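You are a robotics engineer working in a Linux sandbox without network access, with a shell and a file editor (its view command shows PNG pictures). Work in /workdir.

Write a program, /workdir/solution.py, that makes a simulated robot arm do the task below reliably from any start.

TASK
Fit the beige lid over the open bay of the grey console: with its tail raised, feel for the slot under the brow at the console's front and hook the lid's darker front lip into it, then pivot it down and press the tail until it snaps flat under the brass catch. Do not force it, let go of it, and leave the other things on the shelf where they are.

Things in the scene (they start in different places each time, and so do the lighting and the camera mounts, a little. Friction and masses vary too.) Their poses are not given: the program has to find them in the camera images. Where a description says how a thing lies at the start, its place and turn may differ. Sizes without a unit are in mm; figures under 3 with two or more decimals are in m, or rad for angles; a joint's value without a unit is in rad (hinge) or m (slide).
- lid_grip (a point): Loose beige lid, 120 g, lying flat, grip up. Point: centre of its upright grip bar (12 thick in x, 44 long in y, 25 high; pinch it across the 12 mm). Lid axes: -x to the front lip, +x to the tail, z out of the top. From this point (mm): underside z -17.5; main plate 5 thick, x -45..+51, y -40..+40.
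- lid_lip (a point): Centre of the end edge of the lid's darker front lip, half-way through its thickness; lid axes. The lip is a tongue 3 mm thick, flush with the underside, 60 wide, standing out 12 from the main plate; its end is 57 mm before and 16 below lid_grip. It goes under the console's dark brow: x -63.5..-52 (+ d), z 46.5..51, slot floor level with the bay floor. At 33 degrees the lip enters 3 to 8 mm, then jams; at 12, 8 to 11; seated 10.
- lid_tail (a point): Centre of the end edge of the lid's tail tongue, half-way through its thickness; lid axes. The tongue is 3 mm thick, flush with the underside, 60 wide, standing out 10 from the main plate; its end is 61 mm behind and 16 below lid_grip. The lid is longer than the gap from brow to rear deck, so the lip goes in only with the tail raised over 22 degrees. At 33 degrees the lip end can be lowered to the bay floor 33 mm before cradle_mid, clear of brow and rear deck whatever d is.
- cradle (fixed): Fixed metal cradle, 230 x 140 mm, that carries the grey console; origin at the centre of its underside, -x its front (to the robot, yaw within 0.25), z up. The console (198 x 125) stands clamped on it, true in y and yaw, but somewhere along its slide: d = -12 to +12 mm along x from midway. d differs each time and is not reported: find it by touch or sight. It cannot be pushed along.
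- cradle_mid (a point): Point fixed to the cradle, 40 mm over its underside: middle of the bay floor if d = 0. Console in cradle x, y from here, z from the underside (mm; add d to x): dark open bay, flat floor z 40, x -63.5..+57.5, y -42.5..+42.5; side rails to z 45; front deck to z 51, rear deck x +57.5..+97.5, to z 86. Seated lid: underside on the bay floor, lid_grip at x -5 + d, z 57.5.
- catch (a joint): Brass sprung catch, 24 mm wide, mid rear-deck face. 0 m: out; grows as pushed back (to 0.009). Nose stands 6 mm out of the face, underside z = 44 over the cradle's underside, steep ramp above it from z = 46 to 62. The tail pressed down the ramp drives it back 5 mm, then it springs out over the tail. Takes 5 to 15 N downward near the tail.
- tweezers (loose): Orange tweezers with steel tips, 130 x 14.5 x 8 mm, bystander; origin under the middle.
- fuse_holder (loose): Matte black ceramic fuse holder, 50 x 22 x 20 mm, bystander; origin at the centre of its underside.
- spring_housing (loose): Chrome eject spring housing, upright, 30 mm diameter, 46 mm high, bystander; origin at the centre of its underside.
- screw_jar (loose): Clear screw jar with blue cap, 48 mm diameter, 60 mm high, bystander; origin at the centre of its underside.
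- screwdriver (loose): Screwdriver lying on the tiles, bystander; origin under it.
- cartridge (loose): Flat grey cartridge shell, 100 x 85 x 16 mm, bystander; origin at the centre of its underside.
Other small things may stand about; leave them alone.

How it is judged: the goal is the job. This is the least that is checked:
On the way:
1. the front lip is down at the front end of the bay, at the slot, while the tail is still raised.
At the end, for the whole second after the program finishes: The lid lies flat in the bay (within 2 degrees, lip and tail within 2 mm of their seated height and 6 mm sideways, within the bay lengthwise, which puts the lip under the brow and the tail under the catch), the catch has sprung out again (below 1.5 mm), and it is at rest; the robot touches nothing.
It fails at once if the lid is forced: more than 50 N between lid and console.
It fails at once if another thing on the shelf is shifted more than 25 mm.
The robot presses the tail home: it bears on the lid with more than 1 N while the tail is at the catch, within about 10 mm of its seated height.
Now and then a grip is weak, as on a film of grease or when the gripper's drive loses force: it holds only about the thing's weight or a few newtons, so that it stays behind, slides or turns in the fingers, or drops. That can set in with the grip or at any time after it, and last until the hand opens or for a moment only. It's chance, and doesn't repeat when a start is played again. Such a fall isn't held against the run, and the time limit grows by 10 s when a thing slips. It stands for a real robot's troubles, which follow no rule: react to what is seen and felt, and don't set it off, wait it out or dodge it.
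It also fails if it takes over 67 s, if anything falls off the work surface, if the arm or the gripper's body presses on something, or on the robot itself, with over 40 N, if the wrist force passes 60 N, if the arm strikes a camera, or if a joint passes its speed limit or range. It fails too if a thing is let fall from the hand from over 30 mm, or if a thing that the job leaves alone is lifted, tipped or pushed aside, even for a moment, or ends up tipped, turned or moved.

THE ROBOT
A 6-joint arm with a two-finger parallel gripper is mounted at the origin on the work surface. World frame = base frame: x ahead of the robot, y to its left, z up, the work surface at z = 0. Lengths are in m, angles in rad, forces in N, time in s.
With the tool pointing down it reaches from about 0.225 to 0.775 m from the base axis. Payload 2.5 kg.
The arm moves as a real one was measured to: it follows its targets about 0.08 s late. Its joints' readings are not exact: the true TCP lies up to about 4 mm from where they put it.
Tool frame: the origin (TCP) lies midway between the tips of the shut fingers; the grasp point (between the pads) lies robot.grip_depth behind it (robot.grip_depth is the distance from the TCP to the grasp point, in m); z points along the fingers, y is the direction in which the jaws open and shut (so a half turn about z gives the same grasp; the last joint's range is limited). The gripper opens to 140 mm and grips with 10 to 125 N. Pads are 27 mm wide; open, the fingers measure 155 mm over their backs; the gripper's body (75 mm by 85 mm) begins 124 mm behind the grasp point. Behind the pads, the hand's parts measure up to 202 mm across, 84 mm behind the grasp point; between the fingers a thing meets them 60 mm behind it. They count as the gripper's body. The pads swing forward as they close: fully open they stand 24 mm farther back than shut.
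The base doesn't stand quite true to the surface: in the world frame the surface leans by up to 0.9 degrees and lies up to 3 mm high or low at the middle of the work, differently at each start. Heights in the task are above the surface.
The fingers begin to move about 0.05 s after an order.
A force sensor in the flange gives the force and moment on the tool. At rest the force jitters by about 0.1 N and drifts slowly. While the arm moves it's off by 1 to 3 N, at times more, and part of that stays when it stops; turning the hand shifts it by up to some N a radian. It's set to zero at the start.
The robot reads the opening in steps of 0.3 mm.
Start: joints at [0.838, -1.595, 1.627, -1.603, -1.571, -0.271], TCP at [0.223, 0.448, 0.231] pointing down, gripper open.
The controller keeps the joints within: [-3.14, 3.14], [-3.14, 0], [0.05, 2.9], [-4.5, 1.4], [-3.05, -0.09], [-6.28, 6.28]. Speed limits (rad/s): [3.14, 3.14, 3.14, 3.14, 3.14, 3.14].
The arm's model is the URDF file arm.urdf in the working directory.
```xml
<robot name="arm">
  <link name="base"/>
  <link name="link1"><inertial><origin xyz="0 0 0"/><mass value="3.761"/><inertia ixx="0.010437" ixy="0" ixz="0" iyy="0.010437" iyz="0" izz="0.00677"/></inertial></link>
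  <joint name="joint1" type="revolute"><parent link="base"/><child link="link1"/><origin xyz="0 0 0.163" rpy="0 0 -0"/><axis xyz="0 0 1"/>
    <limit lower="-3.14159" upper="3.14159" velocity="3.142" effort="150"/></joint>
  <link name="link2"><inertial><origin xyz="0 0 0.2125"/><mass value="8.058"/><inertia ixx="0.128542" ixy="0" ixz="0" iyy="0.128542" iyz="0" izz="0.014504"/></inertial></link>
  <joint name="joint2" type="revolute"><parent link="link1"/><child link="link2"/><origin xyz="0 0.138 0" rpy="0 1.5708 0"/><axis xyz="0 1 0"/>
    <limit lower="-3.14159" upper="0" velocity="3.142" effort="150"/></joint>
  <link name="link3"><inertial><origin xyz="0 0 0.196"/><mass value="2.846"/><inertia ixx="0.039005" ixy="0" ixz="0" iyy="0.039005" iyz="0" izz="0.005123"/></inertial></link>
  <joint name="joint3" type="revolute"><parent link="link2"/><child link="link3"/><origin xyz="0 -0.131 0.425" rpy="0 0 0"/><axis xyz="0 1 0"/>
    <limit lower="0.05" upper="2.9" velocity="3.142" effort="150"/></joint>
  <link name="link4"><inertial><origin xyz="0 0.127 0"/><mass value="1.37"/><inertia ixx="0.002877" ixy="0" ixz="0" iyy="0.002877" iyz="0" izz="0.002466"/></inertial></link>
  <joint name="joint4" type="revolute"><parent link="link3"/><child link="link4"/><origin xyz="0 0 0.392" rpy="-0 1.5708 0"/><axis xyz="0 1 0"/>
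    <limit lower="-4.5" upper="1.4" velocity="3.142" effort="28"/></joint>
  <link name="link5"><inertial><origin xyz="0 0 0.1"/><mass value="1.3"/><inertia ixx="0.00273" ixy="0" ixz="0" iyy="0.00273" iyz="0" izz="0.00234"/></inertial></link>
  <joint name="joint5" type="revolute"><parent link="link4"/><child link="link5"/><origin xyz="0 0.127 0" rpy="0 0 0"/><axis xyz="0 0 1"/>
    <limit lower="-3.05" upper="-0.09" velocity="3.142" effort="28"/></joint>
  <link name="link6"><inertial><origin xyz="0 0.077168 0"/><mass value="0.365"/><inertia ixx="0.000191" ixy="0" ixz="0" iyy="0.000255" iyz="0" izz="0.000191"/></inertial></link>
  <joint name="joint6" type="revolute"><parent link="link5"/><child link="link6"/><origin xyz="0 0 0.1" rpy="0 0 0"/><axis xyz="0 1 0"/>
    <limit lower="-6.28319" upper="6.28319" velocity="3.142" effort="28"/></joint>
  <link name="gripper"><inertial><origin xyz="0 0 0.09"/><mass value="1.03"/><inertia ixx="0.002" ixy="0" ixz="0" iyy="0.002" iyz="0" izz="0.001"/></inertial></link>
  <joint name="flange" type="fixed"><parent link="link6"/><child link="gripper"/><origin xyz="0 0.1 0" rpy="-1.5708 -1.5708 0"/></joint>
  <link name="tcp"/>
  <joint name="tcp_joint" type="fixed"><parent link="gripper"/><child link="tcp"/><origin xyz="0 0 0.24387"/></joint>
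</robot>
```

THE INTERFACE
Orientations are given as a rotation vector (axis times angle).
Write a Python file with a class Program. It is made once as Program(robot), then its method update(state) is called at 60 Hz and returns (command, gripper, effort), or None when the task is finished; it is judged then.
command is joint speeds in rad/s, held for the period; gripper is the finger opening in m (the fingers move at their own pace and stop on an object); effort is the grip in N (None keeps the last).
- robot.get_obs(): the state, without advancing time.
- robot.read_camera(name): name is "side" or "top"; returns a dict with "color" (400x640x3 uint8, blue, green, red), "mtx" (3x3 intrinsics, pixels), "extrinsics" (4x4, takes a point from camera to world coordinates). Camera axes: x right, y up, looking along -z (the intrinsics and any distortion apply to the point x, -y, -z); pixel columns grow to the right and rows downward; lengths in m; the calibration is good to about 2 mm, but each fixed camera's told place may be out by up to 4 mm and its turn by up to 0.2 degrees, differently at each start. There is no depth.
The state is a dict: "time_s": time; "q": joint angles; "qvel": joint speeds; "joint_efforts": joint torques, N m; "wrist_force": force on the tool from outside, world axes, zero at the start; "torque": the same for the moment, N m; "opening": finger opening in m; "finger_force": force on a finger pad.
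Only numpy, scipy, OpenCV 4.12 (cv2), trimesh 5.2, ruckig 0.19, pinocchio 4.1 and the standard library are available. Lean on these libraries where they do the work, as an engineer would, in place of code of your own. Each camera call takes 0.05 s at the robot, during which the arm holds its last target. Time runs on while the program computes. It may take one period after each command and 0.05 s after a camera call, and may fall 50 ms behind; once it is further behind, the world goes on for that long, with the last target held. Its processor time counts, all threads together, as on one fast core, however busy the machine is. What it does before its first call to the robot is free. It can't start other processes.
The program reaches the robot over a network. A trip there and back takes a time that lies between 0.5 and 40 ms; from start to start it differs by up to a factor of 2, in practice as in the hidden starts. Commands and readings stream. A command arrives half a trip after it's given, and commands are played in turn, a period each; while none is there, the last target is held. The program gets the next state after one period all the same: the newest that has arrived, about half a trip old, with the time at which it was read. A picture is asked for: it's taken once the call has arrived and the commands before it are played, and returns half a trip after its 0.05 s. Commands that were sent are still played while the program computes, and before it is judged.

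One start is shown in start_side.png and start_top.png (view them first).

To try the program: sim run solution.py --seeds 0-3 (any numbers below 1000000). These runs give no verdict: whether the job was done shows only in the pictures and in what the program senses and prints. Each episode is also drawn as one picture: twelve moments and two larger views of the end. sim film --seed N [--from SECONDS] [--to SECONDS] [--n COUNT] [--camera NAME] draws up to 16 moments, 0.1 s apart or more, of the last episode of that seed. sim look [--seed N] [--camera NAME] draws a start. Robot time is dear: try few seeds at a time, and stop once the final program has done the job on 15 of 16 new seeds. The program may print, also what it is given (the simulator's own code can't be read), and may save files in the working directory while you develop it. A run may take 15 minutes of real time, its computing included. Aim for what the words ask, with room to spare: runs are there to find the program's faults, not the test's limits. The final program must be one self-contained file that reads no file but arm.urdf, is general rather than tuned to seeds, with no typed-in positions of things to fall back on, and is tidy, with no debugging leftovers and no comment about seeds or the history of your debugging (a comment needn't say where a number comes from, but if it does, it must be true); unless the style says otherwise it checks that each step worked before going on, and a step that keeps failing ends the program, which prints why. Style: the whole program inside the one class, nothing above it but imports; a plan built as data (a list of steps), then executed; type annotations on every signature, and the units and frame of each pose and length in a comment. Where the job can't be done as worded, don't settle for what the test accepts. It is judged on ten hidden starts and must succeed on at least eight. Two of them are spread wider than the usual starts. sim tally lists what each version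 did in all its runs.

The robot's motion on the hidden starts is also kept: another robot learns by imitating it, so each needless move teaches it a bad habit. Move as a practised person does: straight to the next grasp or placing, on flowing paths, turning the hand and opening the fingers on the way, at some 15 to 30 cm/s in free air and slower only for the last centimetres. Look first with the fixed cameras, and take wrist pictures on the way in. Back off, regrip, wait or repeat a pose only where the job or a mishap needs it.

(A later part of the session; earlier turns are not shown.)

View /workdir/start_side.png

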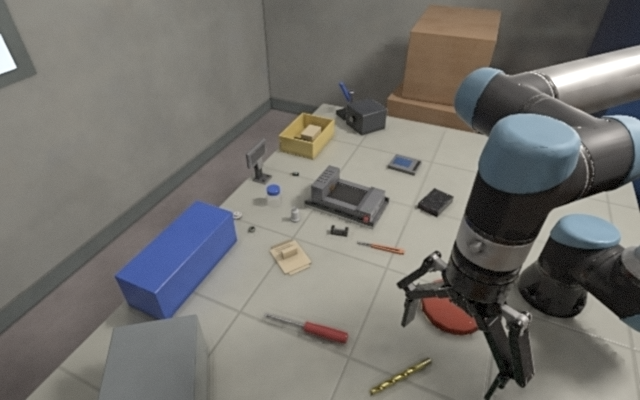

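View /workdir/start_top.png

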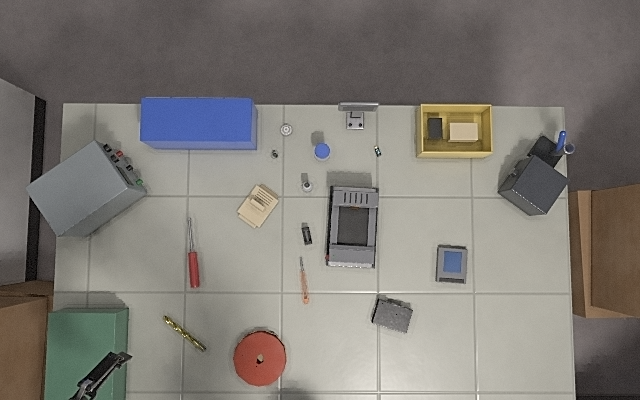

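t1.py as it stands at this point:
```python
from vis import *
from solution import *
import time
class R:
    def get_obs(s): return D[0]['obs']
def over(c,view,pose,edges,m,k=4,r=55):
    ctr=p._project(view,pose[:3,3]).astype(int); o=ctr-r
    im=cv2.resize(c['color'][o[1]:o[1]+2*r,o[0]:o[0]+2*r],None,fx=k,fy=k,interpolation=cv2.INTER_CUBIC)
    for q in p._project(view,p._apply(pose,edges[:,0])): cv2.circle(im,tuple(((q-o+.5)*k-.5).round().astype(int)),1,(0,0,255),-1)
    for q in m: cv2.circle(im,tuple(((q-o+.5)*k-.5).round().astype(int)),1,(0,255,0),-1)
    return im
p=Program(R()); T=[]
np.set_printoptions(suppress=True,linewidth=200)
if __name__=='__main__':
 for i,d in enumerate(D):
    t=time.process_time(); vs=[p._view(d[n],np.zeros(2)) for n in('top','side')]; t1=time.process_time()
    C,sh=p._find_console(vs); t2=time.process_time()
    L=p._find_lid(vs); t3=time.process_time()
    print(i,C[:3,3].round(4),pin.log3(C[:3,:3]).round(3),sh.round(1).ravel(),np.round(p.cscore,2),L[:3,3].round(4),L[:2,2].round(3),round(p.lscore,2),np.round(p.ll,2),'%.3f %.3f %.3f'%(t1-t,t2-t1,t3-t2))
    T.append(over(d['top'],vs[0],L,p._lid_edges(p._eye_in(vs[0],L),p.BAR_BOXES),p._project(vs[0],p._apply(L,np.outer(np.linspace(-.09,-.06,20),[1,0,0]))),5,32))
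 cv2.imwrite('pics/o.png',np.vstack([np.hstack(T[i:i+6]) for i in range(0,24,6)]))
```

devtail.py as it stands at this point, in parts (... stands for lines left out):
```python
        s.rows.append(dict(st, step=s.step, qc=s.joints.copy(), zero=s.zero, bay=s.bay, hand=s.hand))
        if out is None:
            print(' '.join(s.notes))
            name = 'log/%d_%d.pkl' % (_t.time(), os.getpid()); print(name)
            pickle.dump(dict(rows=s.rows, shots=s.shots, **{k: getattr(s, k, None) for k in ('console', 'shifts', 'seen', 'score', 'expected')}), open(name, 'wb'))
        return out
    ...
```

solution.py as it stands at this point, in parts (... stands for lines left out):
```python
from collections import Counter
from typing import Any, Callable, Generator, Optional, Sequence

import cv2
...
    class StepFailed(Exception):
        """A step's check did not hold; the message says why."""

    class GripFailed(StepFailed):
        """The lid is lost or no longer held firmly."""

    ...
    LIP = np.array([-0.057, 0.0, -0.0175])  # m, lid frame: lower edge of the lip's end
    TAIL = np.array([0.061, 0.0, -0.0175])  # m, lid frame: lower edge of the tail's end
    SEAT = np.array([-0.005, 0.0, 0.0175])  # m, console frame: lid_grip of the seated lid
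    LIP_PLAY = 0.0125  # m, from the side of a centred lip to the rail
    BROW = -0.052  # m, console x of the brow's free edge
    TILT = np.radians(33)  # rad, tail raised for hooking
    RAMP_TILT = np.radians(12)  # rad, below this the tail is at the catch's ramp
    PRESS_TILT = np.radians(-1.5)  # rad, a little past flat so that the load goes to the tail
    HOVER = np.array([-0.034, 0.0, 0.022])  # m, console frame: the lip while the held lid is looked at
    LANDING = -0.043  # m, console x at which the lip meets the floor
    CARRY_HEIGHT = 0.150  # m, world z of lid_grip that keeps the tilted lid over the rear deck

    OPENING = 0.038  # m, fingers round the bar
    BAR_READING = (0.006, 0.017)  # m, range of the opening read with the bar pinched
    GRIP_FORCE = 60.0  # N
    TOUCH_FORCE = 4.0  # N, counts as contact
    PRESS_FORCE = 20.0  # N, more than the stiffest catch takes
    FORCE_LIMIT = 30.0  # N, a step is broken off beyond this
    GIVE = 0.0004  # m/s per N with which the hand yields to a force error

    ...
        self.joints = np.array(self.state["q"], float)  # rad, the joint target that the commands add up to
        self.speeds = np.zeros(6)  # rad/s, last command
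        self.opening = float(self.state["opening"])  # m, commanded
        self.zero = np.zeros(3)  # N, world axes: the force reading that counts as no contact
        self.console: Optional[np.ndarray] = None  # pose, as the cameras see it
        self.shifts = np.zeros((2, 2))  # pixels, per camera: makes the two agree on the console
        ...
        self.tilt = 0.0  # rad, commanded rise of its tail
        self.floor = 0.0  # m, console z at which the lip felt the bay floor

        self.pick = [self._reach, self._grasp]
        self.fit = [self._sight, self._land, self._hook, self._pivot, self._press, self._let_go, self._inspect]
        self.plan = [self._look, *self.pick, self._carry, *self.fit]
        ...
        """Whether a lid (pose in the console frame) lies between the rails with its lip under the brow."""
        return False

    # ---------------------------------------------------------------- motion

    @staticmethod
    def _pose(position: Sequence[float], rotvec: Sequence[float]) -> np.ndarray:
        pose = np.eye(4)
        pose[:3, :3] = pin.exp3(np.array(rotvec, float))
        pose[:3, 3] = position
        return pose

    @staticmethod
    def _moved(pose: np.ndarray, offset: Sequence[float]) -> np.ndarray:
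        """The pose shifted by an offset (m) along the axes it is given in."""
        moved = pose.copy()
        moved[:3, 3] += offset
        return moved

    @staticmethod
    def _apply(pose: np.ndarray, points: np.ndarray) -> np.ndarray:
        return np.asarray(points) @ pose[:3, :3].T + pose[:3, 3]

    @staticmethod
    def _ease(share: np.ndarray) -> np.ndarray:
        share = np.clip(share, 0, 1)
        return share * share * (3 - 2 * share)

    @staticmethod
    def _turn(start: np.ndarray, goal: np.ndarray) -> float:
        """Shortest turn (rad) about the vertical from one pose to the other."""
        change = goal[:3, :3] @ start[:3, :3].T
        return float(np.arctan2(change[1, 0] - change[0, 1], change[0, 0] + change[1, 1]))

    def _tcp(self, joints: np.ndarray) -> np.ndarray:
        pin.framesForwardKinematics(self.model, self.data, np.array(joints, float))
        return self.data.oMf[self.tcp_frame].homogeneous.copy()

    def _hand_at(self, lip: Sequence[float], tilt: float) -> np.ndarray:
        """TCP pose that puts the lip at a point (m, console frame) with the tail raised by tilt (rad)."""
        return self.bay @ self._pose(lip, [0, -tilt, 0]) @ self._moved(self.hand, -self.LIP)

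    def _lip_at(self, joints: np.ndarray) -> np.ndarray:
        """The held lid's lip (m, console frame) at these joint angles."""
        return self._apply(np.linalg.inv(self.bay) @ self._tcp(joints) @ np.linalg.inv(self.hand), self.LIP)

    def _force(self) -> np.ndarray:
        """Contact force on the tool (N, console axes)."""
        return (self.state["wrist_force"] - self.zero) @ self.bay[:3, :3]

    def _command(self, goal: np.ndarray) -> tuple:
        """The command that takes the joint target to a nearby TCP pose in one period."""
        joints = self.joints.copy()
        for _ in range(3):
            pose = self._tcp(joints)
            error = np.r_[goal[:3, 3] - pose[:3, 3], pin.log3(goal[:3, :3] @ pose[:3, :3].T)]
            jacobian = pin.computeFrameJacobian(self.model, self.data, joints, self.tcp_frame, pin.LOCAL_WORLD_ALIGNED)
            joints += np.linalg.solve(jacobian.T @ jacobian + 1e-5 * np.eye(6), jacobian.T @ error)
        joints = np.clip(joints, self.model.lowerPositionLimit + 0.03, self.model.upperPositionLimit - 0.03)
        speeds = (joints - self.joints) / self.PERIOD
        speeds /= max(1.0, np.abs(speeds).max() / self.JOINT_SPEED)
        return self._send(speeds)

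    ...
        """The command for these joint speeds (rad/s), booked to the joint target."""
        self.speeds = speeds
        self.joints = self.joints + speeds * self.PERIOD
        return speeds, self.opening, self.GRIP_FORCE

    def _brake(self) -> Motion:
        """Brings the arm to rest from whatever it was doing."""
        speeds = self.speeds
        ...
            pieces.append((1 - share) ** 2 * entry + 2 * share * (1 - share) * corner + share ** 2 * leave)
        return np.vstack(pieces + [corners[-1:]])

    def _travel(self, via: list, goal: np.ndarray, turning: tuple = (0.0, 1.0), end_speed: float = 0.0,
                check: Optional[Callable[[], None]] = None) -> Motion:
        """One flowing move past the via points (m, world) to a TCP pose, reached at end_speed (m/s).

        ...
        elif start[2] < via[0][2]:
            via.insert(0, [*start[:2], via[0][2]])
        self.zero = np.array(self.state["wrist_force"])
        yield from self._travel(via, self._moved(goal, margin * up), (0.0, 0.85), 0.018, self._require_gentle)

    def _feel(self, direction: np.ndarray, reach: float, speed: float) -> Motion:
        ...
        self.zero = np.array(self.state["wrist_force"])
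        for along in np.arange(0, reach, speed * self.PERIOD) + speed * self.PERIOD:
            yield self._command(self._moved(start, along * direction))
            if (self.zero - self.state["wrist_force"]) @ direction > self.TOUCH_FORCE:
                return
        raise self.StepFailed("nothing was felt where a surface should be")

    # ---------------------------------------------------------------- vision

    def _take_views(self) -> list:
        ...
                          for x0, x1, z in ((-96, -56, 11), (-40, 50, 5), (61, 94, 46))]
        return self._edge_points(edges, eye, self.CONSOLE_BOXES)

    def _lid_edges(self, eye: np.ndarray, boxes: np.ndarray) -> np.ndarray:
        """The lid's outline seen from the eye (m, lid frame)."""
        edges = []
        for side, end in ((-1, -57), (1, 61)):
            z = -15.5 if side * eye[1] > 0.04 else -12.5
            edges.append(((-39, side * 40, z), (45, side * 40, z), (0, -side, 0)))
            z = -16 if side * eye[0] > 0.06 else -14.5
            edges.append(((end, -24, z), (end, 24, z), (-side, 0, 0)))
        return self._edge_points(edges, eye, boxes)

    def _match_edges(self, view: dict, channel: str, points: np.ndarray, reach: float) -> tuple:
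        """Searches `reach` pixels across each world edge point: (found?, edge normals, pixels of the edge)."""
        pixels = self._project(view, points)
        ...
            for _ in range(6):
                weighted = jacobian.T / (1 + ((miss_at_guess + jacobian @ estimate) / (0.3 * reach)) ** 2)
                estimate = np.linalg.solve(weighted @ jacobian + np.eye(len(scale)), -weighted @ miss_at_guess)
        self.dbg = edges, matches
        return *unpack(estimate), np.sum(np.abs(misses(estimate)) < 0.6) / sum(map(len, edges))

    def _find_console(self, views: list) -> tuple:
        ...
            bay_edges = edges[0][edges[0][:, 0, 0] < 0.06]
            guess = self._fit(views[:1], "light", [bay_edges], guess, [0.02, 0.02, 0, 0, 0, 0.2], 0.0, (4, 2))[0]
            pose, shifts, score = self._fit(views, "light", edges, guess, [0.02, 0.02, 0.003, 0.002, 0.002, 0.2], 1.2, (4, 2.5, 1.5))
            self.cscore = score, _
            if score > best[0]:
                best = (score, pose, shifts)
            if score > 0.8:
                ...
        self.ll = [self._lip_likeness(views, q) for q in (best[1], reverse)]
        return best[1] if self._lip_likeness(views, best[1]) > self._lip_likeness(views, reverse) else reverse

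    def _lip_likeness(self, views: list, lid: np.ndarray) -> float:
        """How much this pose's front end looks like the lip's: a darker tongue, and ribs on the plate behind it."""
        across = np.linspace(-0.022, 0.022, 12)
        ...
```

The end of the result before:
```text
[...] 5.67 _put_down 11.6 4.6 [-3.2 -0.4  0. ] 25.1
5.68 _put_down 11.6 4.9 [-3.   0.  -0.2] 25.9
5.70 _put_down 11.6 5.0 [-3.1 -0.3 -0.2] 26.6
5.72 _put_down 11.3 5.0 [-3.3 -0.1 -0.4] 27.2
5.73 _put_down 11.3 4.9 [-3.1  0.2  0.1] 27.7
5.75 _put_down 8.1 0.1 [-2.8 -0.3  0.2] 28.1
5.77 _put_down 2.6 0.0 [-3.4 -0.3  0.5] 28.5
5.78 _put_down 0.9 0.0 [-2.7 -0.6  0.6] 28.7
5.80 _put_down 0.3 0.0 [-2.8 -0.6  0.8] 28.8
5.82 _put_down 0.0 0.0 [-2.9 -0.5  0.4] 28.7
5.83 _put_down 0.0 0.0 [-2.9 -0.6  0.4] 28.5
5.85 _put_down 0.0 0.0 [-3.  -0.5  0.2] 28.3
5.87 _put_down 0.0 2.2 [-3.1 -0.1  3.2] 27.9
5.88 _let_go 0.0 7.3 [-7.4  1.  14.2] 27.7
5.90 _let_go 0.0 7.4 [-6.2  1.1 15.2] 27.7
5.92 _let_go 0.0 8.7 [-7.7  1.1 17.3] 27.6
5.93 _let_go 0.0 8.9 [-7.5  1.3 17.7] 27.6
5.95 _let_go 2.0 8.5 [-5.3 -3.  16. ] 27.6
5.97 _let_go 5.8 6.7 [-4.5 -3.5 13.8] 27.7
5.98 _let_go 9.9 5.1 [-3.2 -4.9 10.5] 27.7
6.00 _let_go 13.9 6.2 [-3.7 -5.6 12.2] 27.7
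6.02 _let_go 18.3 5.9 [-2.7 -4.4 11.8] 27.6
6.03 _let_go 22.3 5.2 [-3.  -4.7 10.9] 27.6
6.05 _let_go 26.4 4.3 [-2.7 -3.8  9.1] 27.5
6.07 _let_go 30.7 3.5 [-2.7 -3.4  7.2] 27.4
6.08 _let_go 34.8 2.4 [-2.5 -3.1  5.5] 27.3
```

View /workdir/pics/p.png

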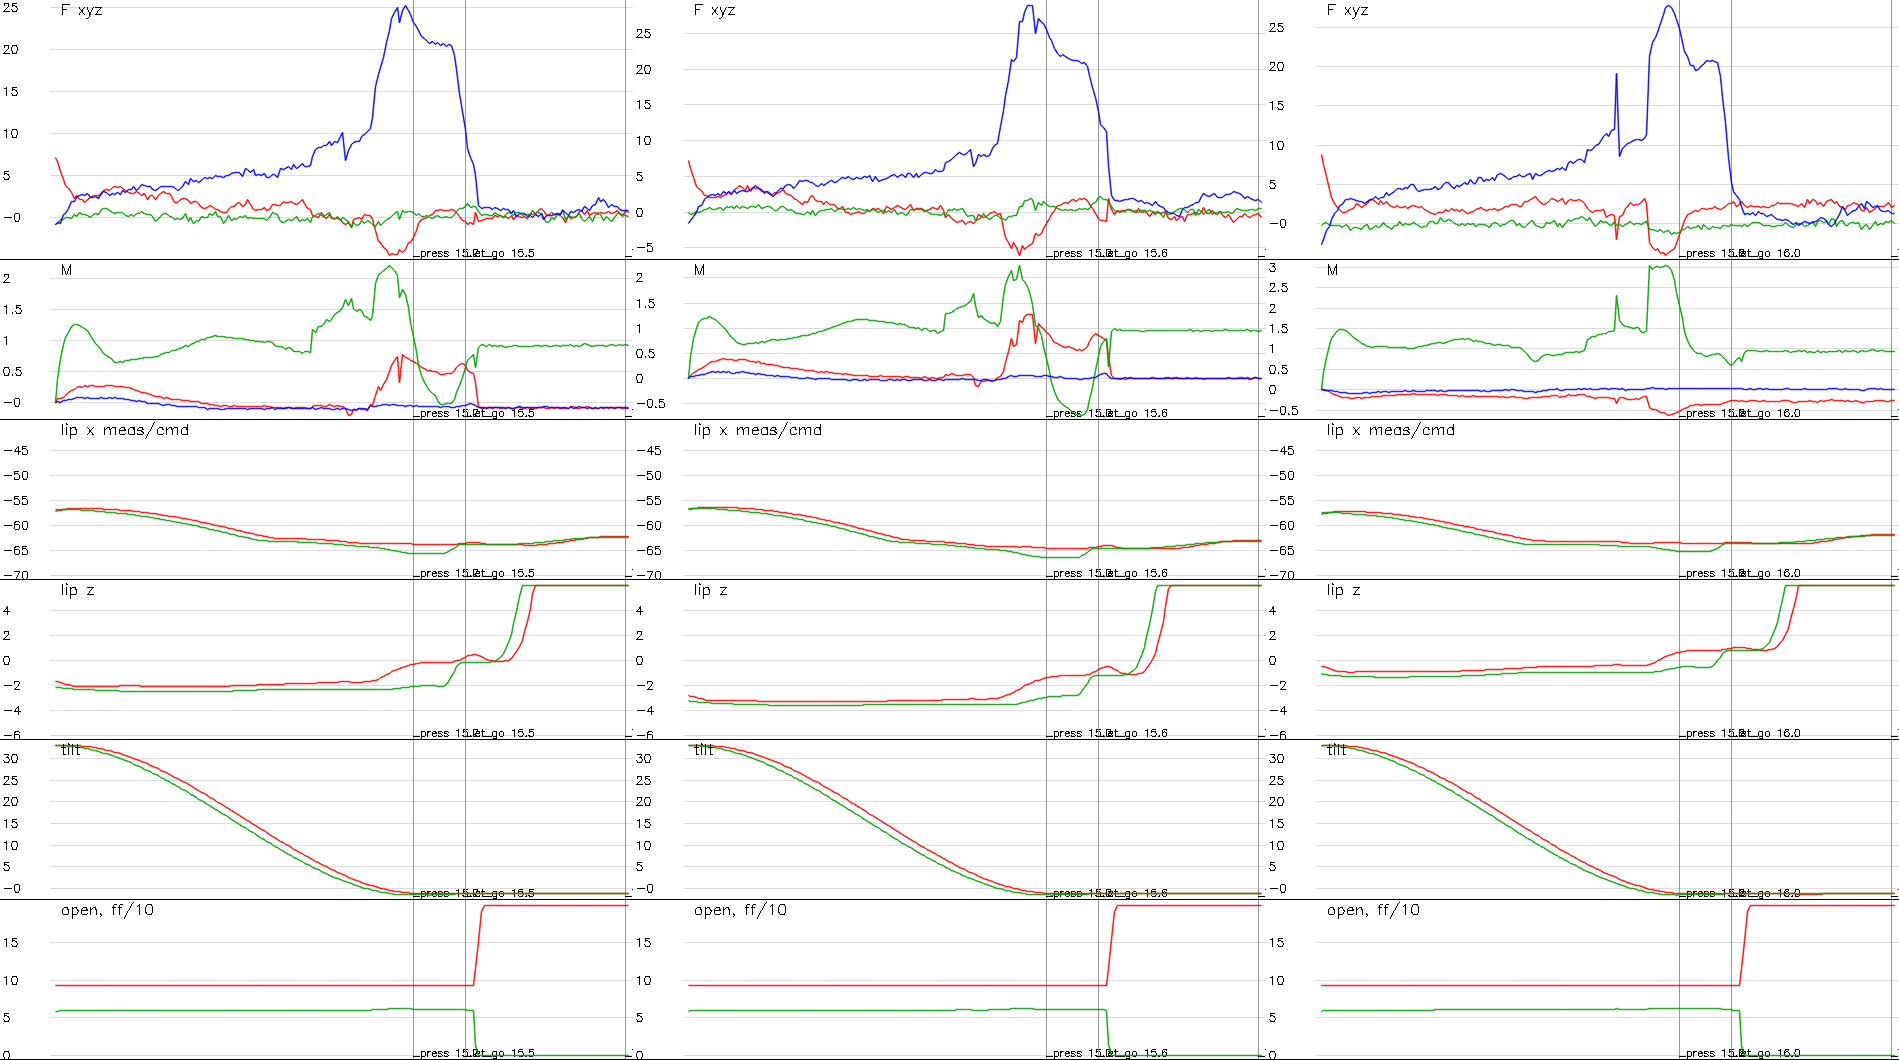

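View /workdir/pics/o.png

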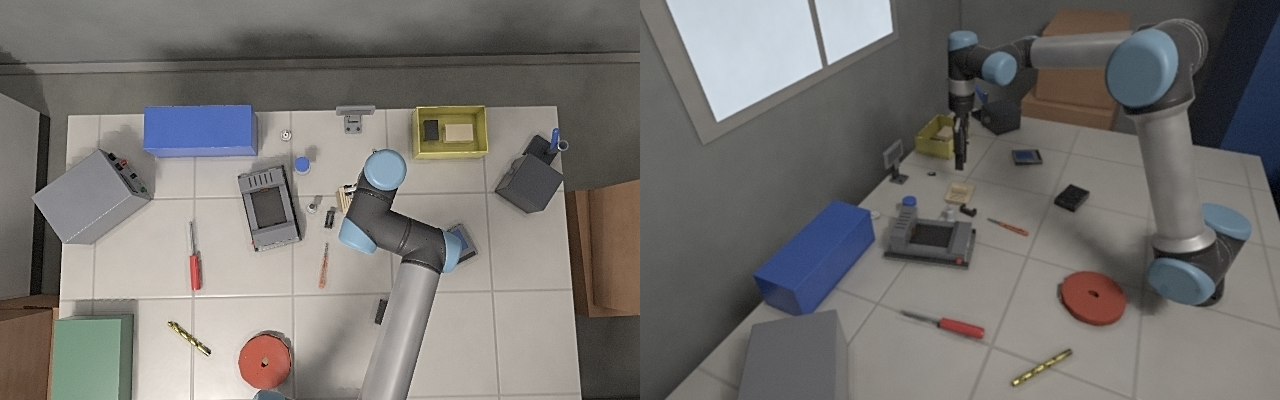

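```bash
cd /workdir; python3 - <<'E'
s=open('solution.py').read()
def between(a,b,new):
    global s
    i=s.index(a); j=s.index(b,i) if b else len(s); s=s[:i]+new+s[j:]
def rep(a,b):
    global s
    assert a in s,a
    s=s.replace(a,b)
between("        self.pick = [","    # ---------------------------------------------------------------- motion",'''        self.fitting = [self._hook, self._pivot, self._press, self._let_go, self._inspect]
        self.placing = [self._carry, self._sight, self._land, *self.fitting]
        self.whole_job = [self._look, self._reach, self._grasp, *self.placing]
        self.plan = list(self.whole_job)  # the steps still to do
        self.commands = self._execute()

    def update(self, state: dict) -> Optional[tuple]:
        self.state = state
        return next(self.commands, None)

    # ---------------------------------------------------------------- plan

    def _execute(self) -> Motion:
        """Runs the plan step by step. A failed step replaces the rest of the plan by a recovery."""
        failures: Counter = Counter()
        while self.plan:
            step = self.plan.pop(0)
            name = step.__name__.strip("_")
            try:
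                yield from step()
            except self.StepFailed as failure:
                failures[name] += 1
                print(f"{self.state['time_s']:.1f} s: step '{name}' failed: {failure}")
                yield from self._brake()
                if failures[name] >= self.TRIES:
                    print(f"Giving up: step '{name}' keeps failing.")
                    return
                self.plan = self._recovery(step, failure)
        print("The lid is seated.")

    def _recovery(self, step: Callable, failure: Exception) -> list:
        """The steps that finish the job after a failure."""
        afresh = [self._stand_clear, *self.whole_job]
        pick_again = [self._look_below, *self.whole_job[1:]]
        at_bay = step in (self._sight, self._land, self._centre, self._hook, self._pivot, self._press)
        if step == self._look and self.console is None:
            return list(self.whole_job)
        if isinstance(failure, self.LidLost):
            return pick_again if step == self._carry else afresh
        if isinstance(failure, self.GripWeak):
            return [self._lay_in, *afresh] if at_bay else [self._loosen, self._grasp, *self.placing]
        if isinstance(failure, self.LidAskew):
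            return [self._put_down, self._let_go, *pick_again]
        if at_bay:
            return [self._back_out, self._sight, self._land, self._centre, *self.fitting]
        if step == self._carry:
            return [self._put_down, self._let_go, *pick_again]
        return afresh

    def _require(self, holds: bool, otherwise: str) -> None:
        if not holds:
            raise self.StepFailed(otherwise)

    def _require_gentle(self) -> None:
        self._require(np.linalg.norm(self._force()) < self.FORCE_LIMIT, "the hand meets too much resistance")

    def _require_held(self) -> None:
        if self.state["opening"] < self.BAR_READING[0]:
            raise self.LidLost("the bar is not between the fingers")
        self._require_gentle()

    def _require_firm(self) -> None:
        self._require_held()
        if self.state["finger_force"] < 0.25 * self.GRIP_FORCE:
            raise self.GripWeak("the fingers have lost their force")

    # ---------------------------------------------------------------- steps

    def _look(self) -> Motion:
        """Finds the console and the lid. A lid that has fallen into its slot only needs pressing home."""
        yield from self._hold(self.PERIOD)
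        views = self._take_views()
        if self.console is None:
            self.console, self.shifts = self._find_console(views)
            views = [{**view, "shift": shift} for view, shift in zip(views, self.shifts)]
        self.lid = self._find_lid(views)
        if self.free_spot is None:
            self.free_spot = self.lid
        inside = np.linalg.inv(self.console) @ self.lid
        if self._lip_in_bay(inside) and inside[2, 0] < np.sin(self.HOOKED_TILT) and abs(inside[1, 3]) < 0.004:
            self.plan = [self._push_tail, self._let_go, self._inspect]

    def _reach(self) -> Motion:
        """Flies to the bar with the fingers either side of it, and goes on until their tips feel the plate."""
        lid = self._moved(self.lid, self.offset)
        self.hand = self._handier_grip(lid, self._turn(lid, self.console))
        self.hand[2, 3] = self.PLATE_TOP
        goal, up = lid @ self.hand, lid[:3, 2]
        self.opening = self.OPENING
        yield from self._approach(goal, up, 0.010)
        yield from self._feel(-up, 0.024, 0.018)
        self.offset = self.offset + up * (up @ (self._tcp(self.state["q"])[:3, 3] - goal[:3, 3]))
        self.hand[2, 3] = self.PLATE_TOP + self.TIP_GAP

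    def _grasp(self) -> Motion:
        """Eases the fingertips off the plate and pinches the bar, giving way if the lid cannot slide to the middle."""
        lid = self._moved(self.lid, self.offset)
        self.effort = self.GRIP_FORCE
        yield from self._glide(lid @ self.hand, 0.1)
        for _ in range(round(3.0 / self.PERIOD)):
            push = (self.state["wrist_force"] - self.zero) @ lid[:3, 0]
            if abs(push) > 6.0:
                lid = self._moved(lid, np.sign(push) * 0.008 * self.PERIOD * lid[:3, 0])
            else:
                self.opening = max(0.0, self.opening - 0.09 * self.PERIOD)
            yield self._command(lid @ self.hand)
            if self.opening == 0:
                break
        yield from self._hold(0.12)
        self._require(self.state["opening"] < self.BAR_READING[1], "the fingers do not close on the bar")
        self._require_firm()
        self.bay = self._moved(self.console, self.offset)
        if self._lip_in_bay(np.linalg.inv(self.console) @ self.lid):
            self.plan[0] = self._back_out

    def _carry(self) -> Motion:
        """Lifts the lid and brings it over the bay, turning it and raising its tail on the way."""
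        self.lip, self.tilt = self.HOVER.copy(), self.TILT
        start, goal = self._tcp(self.joints), self._hand_at(self.lip, self.tilt)
        height = max(self.CARRY_HEIGHT + self.hand[2, 3], start[2, 3] + 0.07)
        for command in self._travel([[*start[:2, 3], height], [*goal[:2, 3], height]], goal, (0.15, 0.92)):
            yield command
            self._require_held()
            if self._tcp(self.joints)[2, 3] < start[2, 3] + 0.008:
                self._require_firm()

    def _sight(self) -> Motion:
        """Sees the held lid against the console, which cancels the errors of cameras, arm and grip alike."""
        yield from self._hold(0.12)
        views = self._take_views()
        self._require_held()
        held = self._tcp(self.joints) @ np.linalg.inv(self.hand)
        expected = self._moved(held, -self.offset)
        seen, score = self._fit_held_lid(views, expected)
        slip = np.linalg.inv(expected) @ seen
        if score < 0.4 or slip[2, 3] < -0.012 or abs(slip[2, 1]) > 0.09:
            raise self.LidAskew("the lid has slid or turned in the fingers")
        self.bay = self._moved(self.console, held[:3, 3] - seen[:3, 3])
        self._require_firm()

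    def _land(self) -> Motion:
        """Lowers the lip onto the bay floor, just short of the brow."""
        up = self.bay[:3, 2]
        goal = self._hand_at([self.LANDING, 0, 0.004], self.tilt)
        self.zero = np.array(self.state["wrist_force"])
        yield from self._checked(self._travel([goal[:3, 3] + 0.008 * up], goal, end_speed=0.013), self._require_firm)
        yield from self._checked(self._feel(-up, 0.011, 0.013), self._require_firm)
        self.lip = self._lip_at(self.state["q"])
        self.floor = self.lip[2]
        yield from self._glide(self._hand_at(self.lip, self.tilt), 0.07)

    def _hook(self) -> Motion:
        """Slides the lip along the floor until it jams in the slot under the brow."""
        while self._force()[0] < 6.5:
            self._require_firm()
            self._require(self.lip[0] > self.BROW - 0.014, "the slot was not felt")
            self.lip += self.PERIOD * np.array([-0.014, 0, self.GIVE * (self._force()[2] - 2.5)])
            yield self._command(self._hand_at(self.lip, self.tilt))
        self.lip[0] = self._lip_at(self.state["q"])[0]
        yield from self._glide(self._hand_at(self.lip, self.tilt), 0.07)
        self._require(self.lip[0] < self.BROW - 0.001, "the lip stopped short of the slot")

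    def _pivot(self) -> Motion:
        """Turns the lid down about its lip, feeding the lip on into the slot, and drives the tail down the ramp."""
        for share in self._ease(np.linspace(0, 1, round(2.2 / self.PERIOD))):
            tilt = self.TILT + share * (self.PRESS_TILT - self.TILT)
            force = self._force()
            bearing = 4.0 if tilt > self.RAMP_TILT else np.clip(force[2], 4.0, 12.0)
            error = force - [3.0, np.clip(force[1], -3.0, 3.0), bearing]
            self.lip += self.PERIOD * self.GIVE * np.array([2, 1, 1]) * error
            if tilt > self.RAMP_TILT:
                self.lip[0] -= self.LIP_FEED * (self.tilt - tilt) / (self.TILT - self.RAMP_TILT)
            self.tilt = tilt
            yield self._command(self._hand_at(self.lip, self.tilt))
            self._require_firm()

    def _press(self) -> Motion:
        """Presses the tail to the floor, then eases the grip under the load so that the lid beds down flat."""
        yield from self._checked(self._bear_down(0.15), self._require_firm)
        lid = np.linalg.inv(self.bay) @ self._tcp(self.state["q"]) @ np.linalg.inv(self.hand)
        height = self._apply(lid, self.TAIL)[2] - self.floor
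        if height < 0.0015:
            self.effort = self.EASED_GRIP
            yield from self._bear_down(0.3)
        yield from self._unload()
        self._require(height < 0.0015, f"the tail stands {1000 * height:.1f} mm above the floor")

    def _let_go(self) -> Motion:
        """Opens the fingers and draws them back off the lid."""
        if self.state["opening"] > self.BAR_READING[0]:
            self.opening = self.OPENING
            yield from self._hold(0.1)
        start = self._tcp(self.joints)
        yield from self._travel([], self._moved(start, -0.06 * start[:3, 2]))

    def _inspect(self) -> Motion:
        """Checks in the pictures that the lid has stayed down, flat in the bay."""
        yield from self._hold(self.PERIOD)
        seated = self._moved(self.console, self.console[:3, :3] @ self.SEAT)
        seen, score = self._fit_seated_lid(self._take_views(), seated)
        error = np.linalg.inv(seated) @ seen
        self._require(score > 0.3 and abs(error[2, 3]) < 0.004 and abs(error[2, 0]) < 0.07, "the lid is not seen flat in the bay")

    # ---------------------------------------------------------------- recovery steps

    def _loosen(self) -> Motion:
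        """Sinks back to where the lid was gripped and opens the fingers, ready to grip again."""
        self.opening = self.OPENING
        yield from self._glide(self._moved(self.lid, self.offset) @ self.hand, 0.35)

    def _look_below(self) -> Motion:
        """Finds a lid that is still about where it was gripped, by the side camera, which sees under the hand."""
        self.opening = self.OPENING
        yield from self._hold(0.15)
        side = self._take_views()[1]
        edges = self._lid_edges(self._eye_in(side, self.lid), self.BAR_BOXES)
        seen, _, score = self._fit([side], "yellow", [edges], self.lid, [0.01, 0.01, 0, 0, 0, 0.2], 0.0, (5, 3, 1.5))
        change = np.linalg.inv(self.lid) @ seen
        self._require(score > 0.6 and np.linalg.norm(change[:3, 3]) < 0.015 and abs(change[1, 0]) < 0.25, "the lid has moved")
        self.lid = seen

    def _stand_clear(self) -> Motion:
        """Lets go and draws the hand up and towards the base, out of both cameras' sight of the work."""
        self.opening = self.OPENING
        yield from self._hold(0.15)
        start = self._tcp(self.joints)
        heading = np.arctan2(start[1, 3], start[0, 3])
        goal = self._pose([0.30 * np.cos(heading), 0.30 * np.sin(heading), 0.24], [np.pi, 0, 0])
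        goal[:3, :3] = pin.exp3(np.array([0, 0, self._turn(goal, start)])) @ goal[:3, :3]
        yield from self._travel([start[:3, 3] - np.clip(0.2 - start[2, 3], 0.01, 0.13) * start[:3, 2]], goal, (0.2, 1.0))
        yield from self._hold(0.1)

    def _put_down(self) -> Motion:
        """Sets a badly held lid down where it lay at the start, to grip it anew."""
        self.lid = self.free_spot
        goal, up = self._moved(self.lid, self.offset) @ self.hand, self.lid[:3, 2]
        yield from self._checked(self._approach(goal, up, 0.028), self._require_held)
        yield from self._checked(self._feel(-up, 0.04, 0.02), self._require_held)

    def _lay_in(self) -> Motion:
        """Lowers a weakly held lid until its lip is in the slot and its tail at the rear deck, so it can be let go."""
        lip = self._lip_at(self.joints)
        if lip[0] > self.BROW - 0.002:
            landing = self._hand_at([self.LANDING, 0, min(lip[2], 0.001)], self.tilt)
            yield from self._checked(self._glide(landing, 0.1 + 25 * max(lip[2], 0.0)), self._require_held)
        if self.tilt > self.HOOKED_TILT:
            goal = self._hand_at([self.BROW - 0.005, 0, min(lip[2], 0.001)], self.HOOKED_TILT + 0.05)
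            yield from self._checked(self._glide(goal, 0.8), self._require_held)

    def _back_out(self) -> Motion:
        """Raises the tail, drawing the lip out of the slot as it goes, and lifts the lid clear of the bay."""
        lid = self._tcp(self.joints) @ np.linalg.inv(self.hand)
        hinge, back = self._moved(lid, lid[:3, :3] @ self.LIP), self.bay[:3, 0]
        rise = max(self.TILT - np.arcsin(lid[2, 0]), 0.0)
        hand = self._moved(self.hand, -self.LIP)
        for share in self._ease(np.linspace(0, 1, round(3.0 * rise / self.PERIOD))):
            force = self.state["wrist_force"] - self.zero
            hinge = self._moved(hinge, self.PERIOD * self.GIVE * (force - np.clip(force, -3.0, 3.0)))
            yield self._command(self._moved(hinge, 0.016 * share * rise * back) @ self._pose([0, 0, 0], [0, -share * rise, 0]) @ hand)
            self._require_held()
        clear = self._tcp(self.joints)[:3, 3] + (self.HOVER[0] - self._lip_at(self.joints)[0]) * back + [0, 0, 0.002]
        self.lip, self.tilt = self.HOVER.copy(), self.TILT
        yield from self._checked(self._travel([clear], self._hand_at(self.lip, self.tilt), (0.5, 1.0)), self._require_held)

    def _centre(self) -> Motion:
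        """Finds the middle of the bay by touching a side rail with the edge of the lip."""
        yield from self._glide(self._hand_at(self.lip + [0, 0.004, 0.002], self.tilt), 0.3)
        yield from self._checked(self._feel(self.bay[:3, 1], 0.018, 0.012), self._require_firm)
        self.bay = self._moved(self.bay, (self._lip_at(self.state["q"])[1] - self.LIP_PLAY) * self.bay[:3, 1])
        self.lip[1] = 0.0
        yield from self._glide(self._hand_at(self.lip, self.tilt), 0.6)

    def _push_tail(self) -> Motion:
        """Presses a hooked lid home with the shut fingertips on the plate between the bar and the tail."""
        self.bay = self._moved(self.console, self.offset)
        plate = self._apply(np.linalg.inv(self.console) @ self.lid, [self.PUSH_SPOT - self.SEAT[0], 0, self.PLATE_TOP])
        goal = self.bay @ self._moved(self._handier_grip(self.bay, 0.0), [self.PUSH_SPOT, 0, plate[2]])
        self.opening = 0.0
        yield from self._approach(goal, self.bay[:3, 2], 0.010)
        yield from self._feel(-self.bay[:3, 2], 0.035, 0.018)
        yield from self._bear_down(0.4)
        yield from self._unload()

    def _lip_in_bay(self, lid: np.ndarray) -> bool:
        """Whether a lid (pose in the console frame) lies the right way round with its lip on the floor near the slot."""
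        return bool(np.all(np.abs(self._apply(lid, self.LIP) - [self.BROW, 0, 0]) < [0.02, 0.02, 0.006]) and lid[0, 0] > 0.7)

    def _handier_grip(self, frame: np.ndarray, later_turn: float) -> np.ndarray:
        """Of the two downward TCP orientations in a frame with the jaws along its x, the one that is less of a turn.

        One that would wind the last joint too far, with a `later_turn` (rad, about the vertical) added, is passed over.
        """
        grips = [self._pose([0, 0, 0], np.pi * np.array([1, side, 0]) / np.sqrt(2)) for side in (1, -1)]
        turns = np.array([self._turn(self._tcp(self.joints), frame @ grip) for grip in grips])
        return grips[np.argmin(np.abs(turns) + 10 * (np.abs(self.joints[5] - turns - later_turn) > 4.5))]

''')
between("    class GripFailed","    PERIOD =",'''    class LidLost(StepFailed):
        """The fingers have shut on nothing."""

    class GripWeak(StepFailed):
        """The bar is between the fingers, but they hardly press on it."""

    class LidAskew(StepFailed):
        """The lid is held, but not as it was gripped."""

''')
rep("        self.zero = np.zeros(3)","        self.effort = self.GRIP_FORCE  # N, commanded\n        self.zero = np.zeros(3)")
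rep("return speeds, self.opening, self.GRIP_FORCE","return speeds, self.opening, self.effort")
rep("    TOUCH_FORCE","    EASED_GRIP = 12.0  # N, lets the lid swivel between the pads\n    TOUCH_FORCE")
rep("    BAR_READING = ","    TIP_GAP = 0.002  # m, between the fingertips and the plate while the bar is held\n    BAR_READING = ")
rep("    RAMP_TILT =","    HOOKED_TILT = np.radians(19)  # rad, a lid in the bay lies flatter than this only with its lip in the slot\n    RAMP_TILT =")
rep("    CARRY_HEIGHT =","    LIP_FEED = 0.0055  # m that the lip can go further into the slot between TILT and RAMP_TILT\n    PUSH_SPOT = 0.028  # m, console x at which shut fingers fit between bar and rear deck\n    CARRY_HEIGHT =")
rep("LIP_PLAY = 0.0125  # m, from the side of a centred lip to the rail","LIP_PLAY = 0.013  # m, sideways travel of a centred lip until it feels the rail")
rep("FORCE_LIMIT = 30.0","FORCE_LIMIT = 32.0")
rep(''' end_speed: float = 0.0,
                check: Optional[Callable[[], None]] = None) -> Motion:''',''' end_speed: float = 0.0) -> Motion:''')
rep('''            if check:
                check()
''','')
rep("yield from self._travel(via, self._moved(goal, margin * up), (0.0, 0.85), 0.018, self._require_gentle)",
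    "yield from self._checked(self._travel(via, self._moved(goal, margin * up), (0.0, 0.85), 0.018), self._require_gentle)")
rep('''    def _brake(self)''','''    @staticmethod
    def _checked(motion: Motion, check: Callable[[], None]) -> Motion:
        """A motion with a check after every period."""
        for command in motion:
            yield command
            check()

    def _brake(self)''')
rep('''    # ---------------------------------------------------------------- vision''','''    def _bear_down(self, dwell: float) -> Motion:
        """Presses towards the bay floor until the pressing force has been kept up for `dwell` (s)."""
        pose = self._tcp(self.joints)
        for _ in range(round(4.0 / self.PERIOD)):
            shortfall = self.PRESS_FORCE + 1.0 - self._force()[2]
            pose = self._moved(pose, -self.PERIOD * 1.3 * self.GIVE * shortfall * self.bay[:3, 2])
            yield self._command(pose)
            self._require_gentle()
            dwell -= self.PERIOD * (shortfall < 4.0)
            if dwell <= 0:
                return
        raise self.StepFailed("the lid keeps giving way")

    def _unload(self) -> Motion:
        """Takes the load off by moving the target to just above where the hand really is."""
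        yield from self._glide(self._moved(self._tcp(self.state["q"]), [0, 0, 0.0007]), 0.12)

    # ---------------------------------------------------------------- vision''')
rep("        self.dbg = edges, matches\n","")
rep("            self.cscore = score, _\n","")
between("    @staticmethod\n    def _beige_patches","    def _lip_likeness",'''    @staticmethod
    def _beige_patches(view: dict) -> list:
        """Pixels (column, row) of each patch that has the lid's colour and about its size."""
        yellow = view["yellow"]
        beige = np.uint8((yellow > 0.075) & (yellow < 0.3) & (np.abs(view["red"]) < 0.7 * yellow))
        beige = cv2.morphologyEx(beige, cv2.MORPH_OPEN, cv2.getStructuringElement(cv2.MORPH_ELLIPSE, (7, 7)))
        _, labels, stats, _ = cv2.connectedComponentsWithStats(beige)
        return [np.argwhere(labels[top:top + height, left:left + width] == label)[:, ::-1] + [left, top]
                for label, (left, top, width, height, area) in enumerate(stats) if 120 < area < 2600]

    def _lid_guesses(self, top: dict, side: dict) -> list:
        """Rough lid poses, each with how far its tilt may be out (rad): flat on the surface first, then askew."""
        side_rays = [self._ray(side, patch.mean(axis=0)) for patch in self._beige_patches(side)]
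        flat, askew = [], []
        for patch in sorted(self._beige_patches(top), key=len, reverse=True):
            middle = patch.mean(axis=0)
            ray = self._ray(top, middle)
            long_way = self._ray(top, middle + np.linalg.eigh(np.cov(patch.T))[1][:, 1])
            along = ray / ray[2] - long_way / long_way[2]
            heading = [0, 0, np.arctan2(along[1], along[0])]
            to_grip = [0, 0, -self.PLATE_TOP]
            on_surface = top["eye"] + ray * (self.GRIP_HEIGHT + self.PLATE_TOP - top["eye"][2]) / ray[2]
            flat.append((self._pose(on_surface + to_grip, heading), 0.002))
            for other in side_rays:
                ranges, gap = np.linalg.lstsq(np.column_stack([ray, -other]), side["eye"] - top["eye"], rcond=None)[:2]
                plate = top["eye"] + ranges[0] * ray
                if np.sqrt(gap[0]) < 0.02 and -0.01 < plate[2] < 0.12:
                    for roll, pitch, yaw in product((0, 0.35, -0.35), (0, 0.35, -0.35), (0, np.pi / 2)):
                        level = self._pose(plate, np.add(heading, [0, 0, yaw]))
                        lean = self._pose([0, 0, 0], [roll, pitch, 0]) @ self._pose(to_grip, [0, 0, 0])
                        askew.append((abs(roll) + abs(pitch) + yaw, level @ lean))
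        order = np.argsort([rank for rank, _ in askew], kind="stable")
        return flat + [(askew[index][1], 0.2) for index in order]

    def _find_lid(self, views: list) -> np.ndarray:
        """Pose of the loose lid, lying flat on the surface or askew where it has dropped."""
        best_score, best = 0.0, np.eye(4)
        for guess, freedom in self._lid_guesses(*views):
            edges = [self._lid_edges(self._eye_in(view, guess), self.BAR_BOXES) for view in views]
            spread = [0.02, 0.02, 0.005, freedom, freedom, 0.3]
            pose, _, score = self._fit(views, "yellow", edges, guess, spread, 0.5, (6, 3, 1.5))
            if score > best_score + 0.03:
                best_score, best = score, pose
            if score > 0.82:
                break
        self._require(best_score > 0.5, "the lid is not seen")
        reverse = best @ self._pose([self.LIP[0] + self.TAIL[0], 0, 0], [0, 0, np.pi])
        return best if self._lip_likeness(views, best) > self._lip_likeness(views, reverse) else reverse

''')
rep("from typing","from itertools import product\nfrom typing")
between("    def _lid_edges","    def _match_edges",'''    def _lid_edges(self, eye: np.ndarray, boxes: np.ndarray) -> np.ndarray:
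        """The lid's outline seen from the eye (m, lid frame): the lower edge of the sides that face it."""
        edges = []
        for side, end in ((-1, -57.5), (1, 61.5)):  # mm; a bright thing looks half a millimetre larger
            z = -17.5 if side * eye[1] > 0.04 else -12.5
            edges.append(((-39, side * 40.5, z), (45, side * 40.5, z), (0, -side, 0)))
            z = -17.5 if side * eye[0] > 0.06 else -14.5
            edges.append(((end, -24, z), (end, 24, z), (-side, 0, 0)))
        return self._edge_points(edges, eye, boxes)

''')
s+='''
    def _fit_seated_lid(self, views: list, seated: np.ndarray) -> tuple:
        """(pose, share of its outline matched) of the lid in the bay, from the long edges of its plate's top."""
        outline = [((-41, side * 40.5, -12.5), (45, side * 40.5, -12.5), (0, -side, 0)) for side in (-1, 1)]
        edges = [self._edge_points(outline, self._eye_in(view, seated), self.BAR_BOXES) for view in views]
        rough = self._fit(views, "yellow", edges, seated, [0, 0.001, 0.005, 0, 0.1, 0], 0.0, (4, 3))[0]
        pose, _, score = self._fit(views, "light", edges, rough, [0, 0.001, 0.005, 0.01, 0.1, 0.005], 0.0, (2, 1.5))
        return pose, score
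'''
open('solution.py','w').write(s)
E
cat > devtail.py <<'E'

import pickle, os, time as _t
_Base = Program
class Rec:
    def __init__(s, r, o): s.r, s.o = r, o
    def get_obs(s): return s.r.get_obs()
    def read_camera(s, n):
        d = s.r.read_camera(n); s.o.shots.append((n, s.o.step, d, s.o.joints.copy())); return d
class Program(_Base):
    def __init__(s, robot):
        s.shots, s.rows, s.step, s.notes = [], [], '', []
        super().__init__(Rec(robot, s))
    def update(s, st):
        out = super().update(st)
        g = s.commands.gi_yieldfrom
        s.step = g.__name__ if g else 'end'
        if not s.rows or s.rows[-1]['step'] != s.step:
            s.notes.append('%s@%.1f' % (s.step, st['time_s']))
        s.rows.append(dict(st, step=s.step, qc=s.joints.copy(), zero=s.zero, bay=s.bay, hand=s.hand.copy()))
        if out is None:
            print(' '.join(s.notes))
            name = 'log/%d_%d.pkl' % (_t.time(), os.getpid()); print(name)
            pickle.dump(dict(rows=s.rows, shots=s.shots, **{k: getattr(s, k, None) for k in ('console', 'shifts', 'seen', 'expected')}), open(name, 'wb'))
        return out
    def _say(s, name, a, b, score=0):
        d = np.linalg.inv(a) @ b
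        print(name, (d[:3, 3] * 1e3).round(1), np.degrees(pin.log3(d[:3, :3])).round(1), round(score, 2))
    def _fit_held_lid(s, views, expected):
        r = super()._fit_held_lid(views, expected); s.seen, s.expected = r[0], expected
        s._say('held', expected, *r); return r
    def _fit_seated_lid(s, views, seated):
        r = super()._fit_seated_lid(views, seated); s._say('seated', seated, *r); return r
    def _find_lid(s, views):
        r = super()._find_lid(views); s._say('lid in console', s.console, r); return r
E
cat > devtug.py <<'E'
_B2 = Program
class Program(_B2):
    def _let_go(s):
        s.last = s._tcp(s.joints)
        yield from super()._let_go()
    def _inspect(s):
        yield from super()._inspect()
        s.opening, s.effort = 0.038, 40.0
        s.hand = s._handier_grip(s.bay, 0.0); s.hand[2, 3] = -0.008
        lip = np.array([-0.0632, 0, s.floor])
        yield from s._glide(s._moved(s._hand_at(lip, 0), [0, 0, .045]), 0.5)
        yield from s._glide(s._hand_at(lip, 0), 0.8)
        s.opening = 0.0
        yield from s._hold(0.6)
        f0, m0 = s.state['wrist_force'].copy(), s.state['torque'].copy(); out = []
        for a in (1, 2, 3):
            yield from s._glide(s._hand_at(lip, np.radians(a)), 0.2)
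            yield from s._hold(0.15)
            out.append((s.state['wrist_force'] - f0)[2])
        print('tug Fz', np.round(out, 1))
        yield from s._glide(s._hand_at(lip, 0), 0.3)
        yield from _Base._let_go(s)
E
cat > t5.py <<'E'
from t1 import *
for i,d in enumerate(D):
    t=time.process_time(); vs=[p._view(d[n],np.zeros(2)) for n in('top','side')]
    C,sh=p._find_console(vs); vs=[{**v,'shift':k} for v,k in zip(vs,sh)]
    sc=[];f=Program._fit
    def g(*a): r=f(p,*a); sc.append(round(r[2],2)); return r
    p._fit=g; L=p._find_lid(vs); del p._fit
    print(i,L[:3,3].round(4),L[:2,0].round(2),L[:2,2].round(2),sc,'%.2f'%(time.process_time()-t))
import glob
for f in sorted(glob.glob('log/*')):
    L=pickle.load(open(f,'rb')); sh=[s for s in L['shots'] if s[1]=='_inspect'][:2]
    if sh:
        vs=[p._view(s[2],q) for s,q in zip(sh,L['shifts'])]; S=p._moved(L['console'],L['console'][:3,:3]@p.SEAT)
        r,sc=p._fit_seated_lid(vs,S); d=np.linalg.inv(S)@r; print(f,(d[:3,3]*1e3).round(1),np.degrees(pin.log3(d[:3,:3])).round(1),round(sc,2))
E
python3 t5.py
```

```text
0 [0.5915 0.2208 0.0211] [ 0.52 -0.86] [ 0. -0.] [np.float64(0.95)] 0.12
1 [ 0.6743 -0.1364  0.0171] [ 0.18 -0.98] [ 0. -0.] [np.float64(0.2), np.float64(0.89)] 0.11
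2 [0.6141 0.2209 0.0198] [ 0.35 -0.94] [ 0. -0.] [np.float64(0.96)] 0.09
3 [0.6656 0.1717 0.0181] [-0.27  0.96] [ 0. -0.] [np.float64(1.0)] 0.09
4 [ 0.6634 -0.188   0.0142] [0.24 0.97] [ 0. -0.] [np.float64(0.95)] 0.09
5 [ 0.6727 -0.1288  0.017 ] [ 0.18 -0.98] [ 0. -0.] [np.float64(0.34), np.float64(1.0)] 0.10
6 [0.5668 0.248  0.0184] [0.84 0.55] [ 0. -0.] [np.float64(0.14), np.float64(0.98)] 0.10
7 [ 0.5515 -0.1153  0.0177] [-0.72 -0.69] [ 0. -0.] [np.float64(0.97)] 0.09
8 [ 0.6316 -0.047   0.0183] [-0.89 -0.46] [0. 0.] [np.float64(0.52), np.float64(0.98)] 0.10
9 [ 0.5951 -0.1775  0.0164] [0.33 0.94] [ 0. -0.] [np.float64(0.98)] 0.11
10 [0.5118 0.0917 0.0166] [ 0.87 -0.49] [ 0. -0.] [np.float64(0.52), np.float64(0.97)] 0.10
11 [ 0.6163 -0.2287  0.0148] [0.94 0.35] [ 0. -0.] [np.float64(0.52), np.float64(0.94)] 0.10
12 [ 0.5318 -0.2426  0.0208] [-0.5   0.87] [ 0. -0.] [np.float64(0.13), np.float64(0.86)] 0.10
13 [ 0.619  -0.2638  0.0163] [0.52 0.85] [ 0. -0.] [np.float64(0.49), np.float64(0.97)] 0.10
14 [ 0.5368 -0.1267  0.0197] [0.47 0.88] [-0. -0.] [np.float64(0.98)] 0.09
15 [0.5552 0.1916 0.0193] [-0.76  0.65] [ 0. -0.] [np.float64(0.96)] 0.09
16 [0.5843 0.1871 0.0172] [-0.97  0.24] [ 0. -0.] [np.float64(0.98)] 0.09
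17 [0.619  0.2022 0.0225] [-0.51 -0.86] [-0. -0.] [np.float64(0.0), np.float64(0.93)] 0.10
18 [ 0.4958 -0.2915  0.0149] [-0.6 -0.8] [-0. -0.] [np.float64(0.54), np.float64(0.93)] 0.10
19 [0.5226 0.2962 0.0182] [ 1.   -0.06] [ 0. -0.] [np.float64(0.37), np.float64(0.98)] 0.20
20 [ 0.5867 -0.2708  0.0202] [-0.5   0.87] [ 0. -0.] [np.float64(0.98)] 0.08
21 [ 0.5606 -0.3016  0.0196] [-0.02 -1.  ] [ 0. -0.] [np.float64(0.25), np.float64(0.98)] 0.10
22 [0.6691 0.1035 0.0157] [-0.48  0.88] [ 0. -0.] [np.float64(0.98)] 0.08
23 [ 0.5962 -0.1413  0.0202] [-0.44 -0.9 ] [-0. -0.] [np.float64(0.14), np.float64(0.98)] 0.10
log/1799215833_4141.pkl [ 0.  -0.7  0.4] [-0.2  0.7  0. ] 0.77
log/1799215835_4142.pkl [-0.  -1.2 -0.3] [-0.3 -0.5  0. ] 0.77
log/1799215838_4145.pkl [ 0.1 -0.2  0.6] [0.1 1.4 0. ] 0.84
log/1799215878_4143.pkl [ 0.  -0.2  0.1] [0.1 1.3 0. ] 0.73
log/1799215881_5024.pkl [ 0.  -0.2  0.3] [0.1 0.8 0. ] 0.81
log/1799215884_5113.pkl [ 0.1 -0.4  0.2] [0.1 0.8 0. ] 0.78
```

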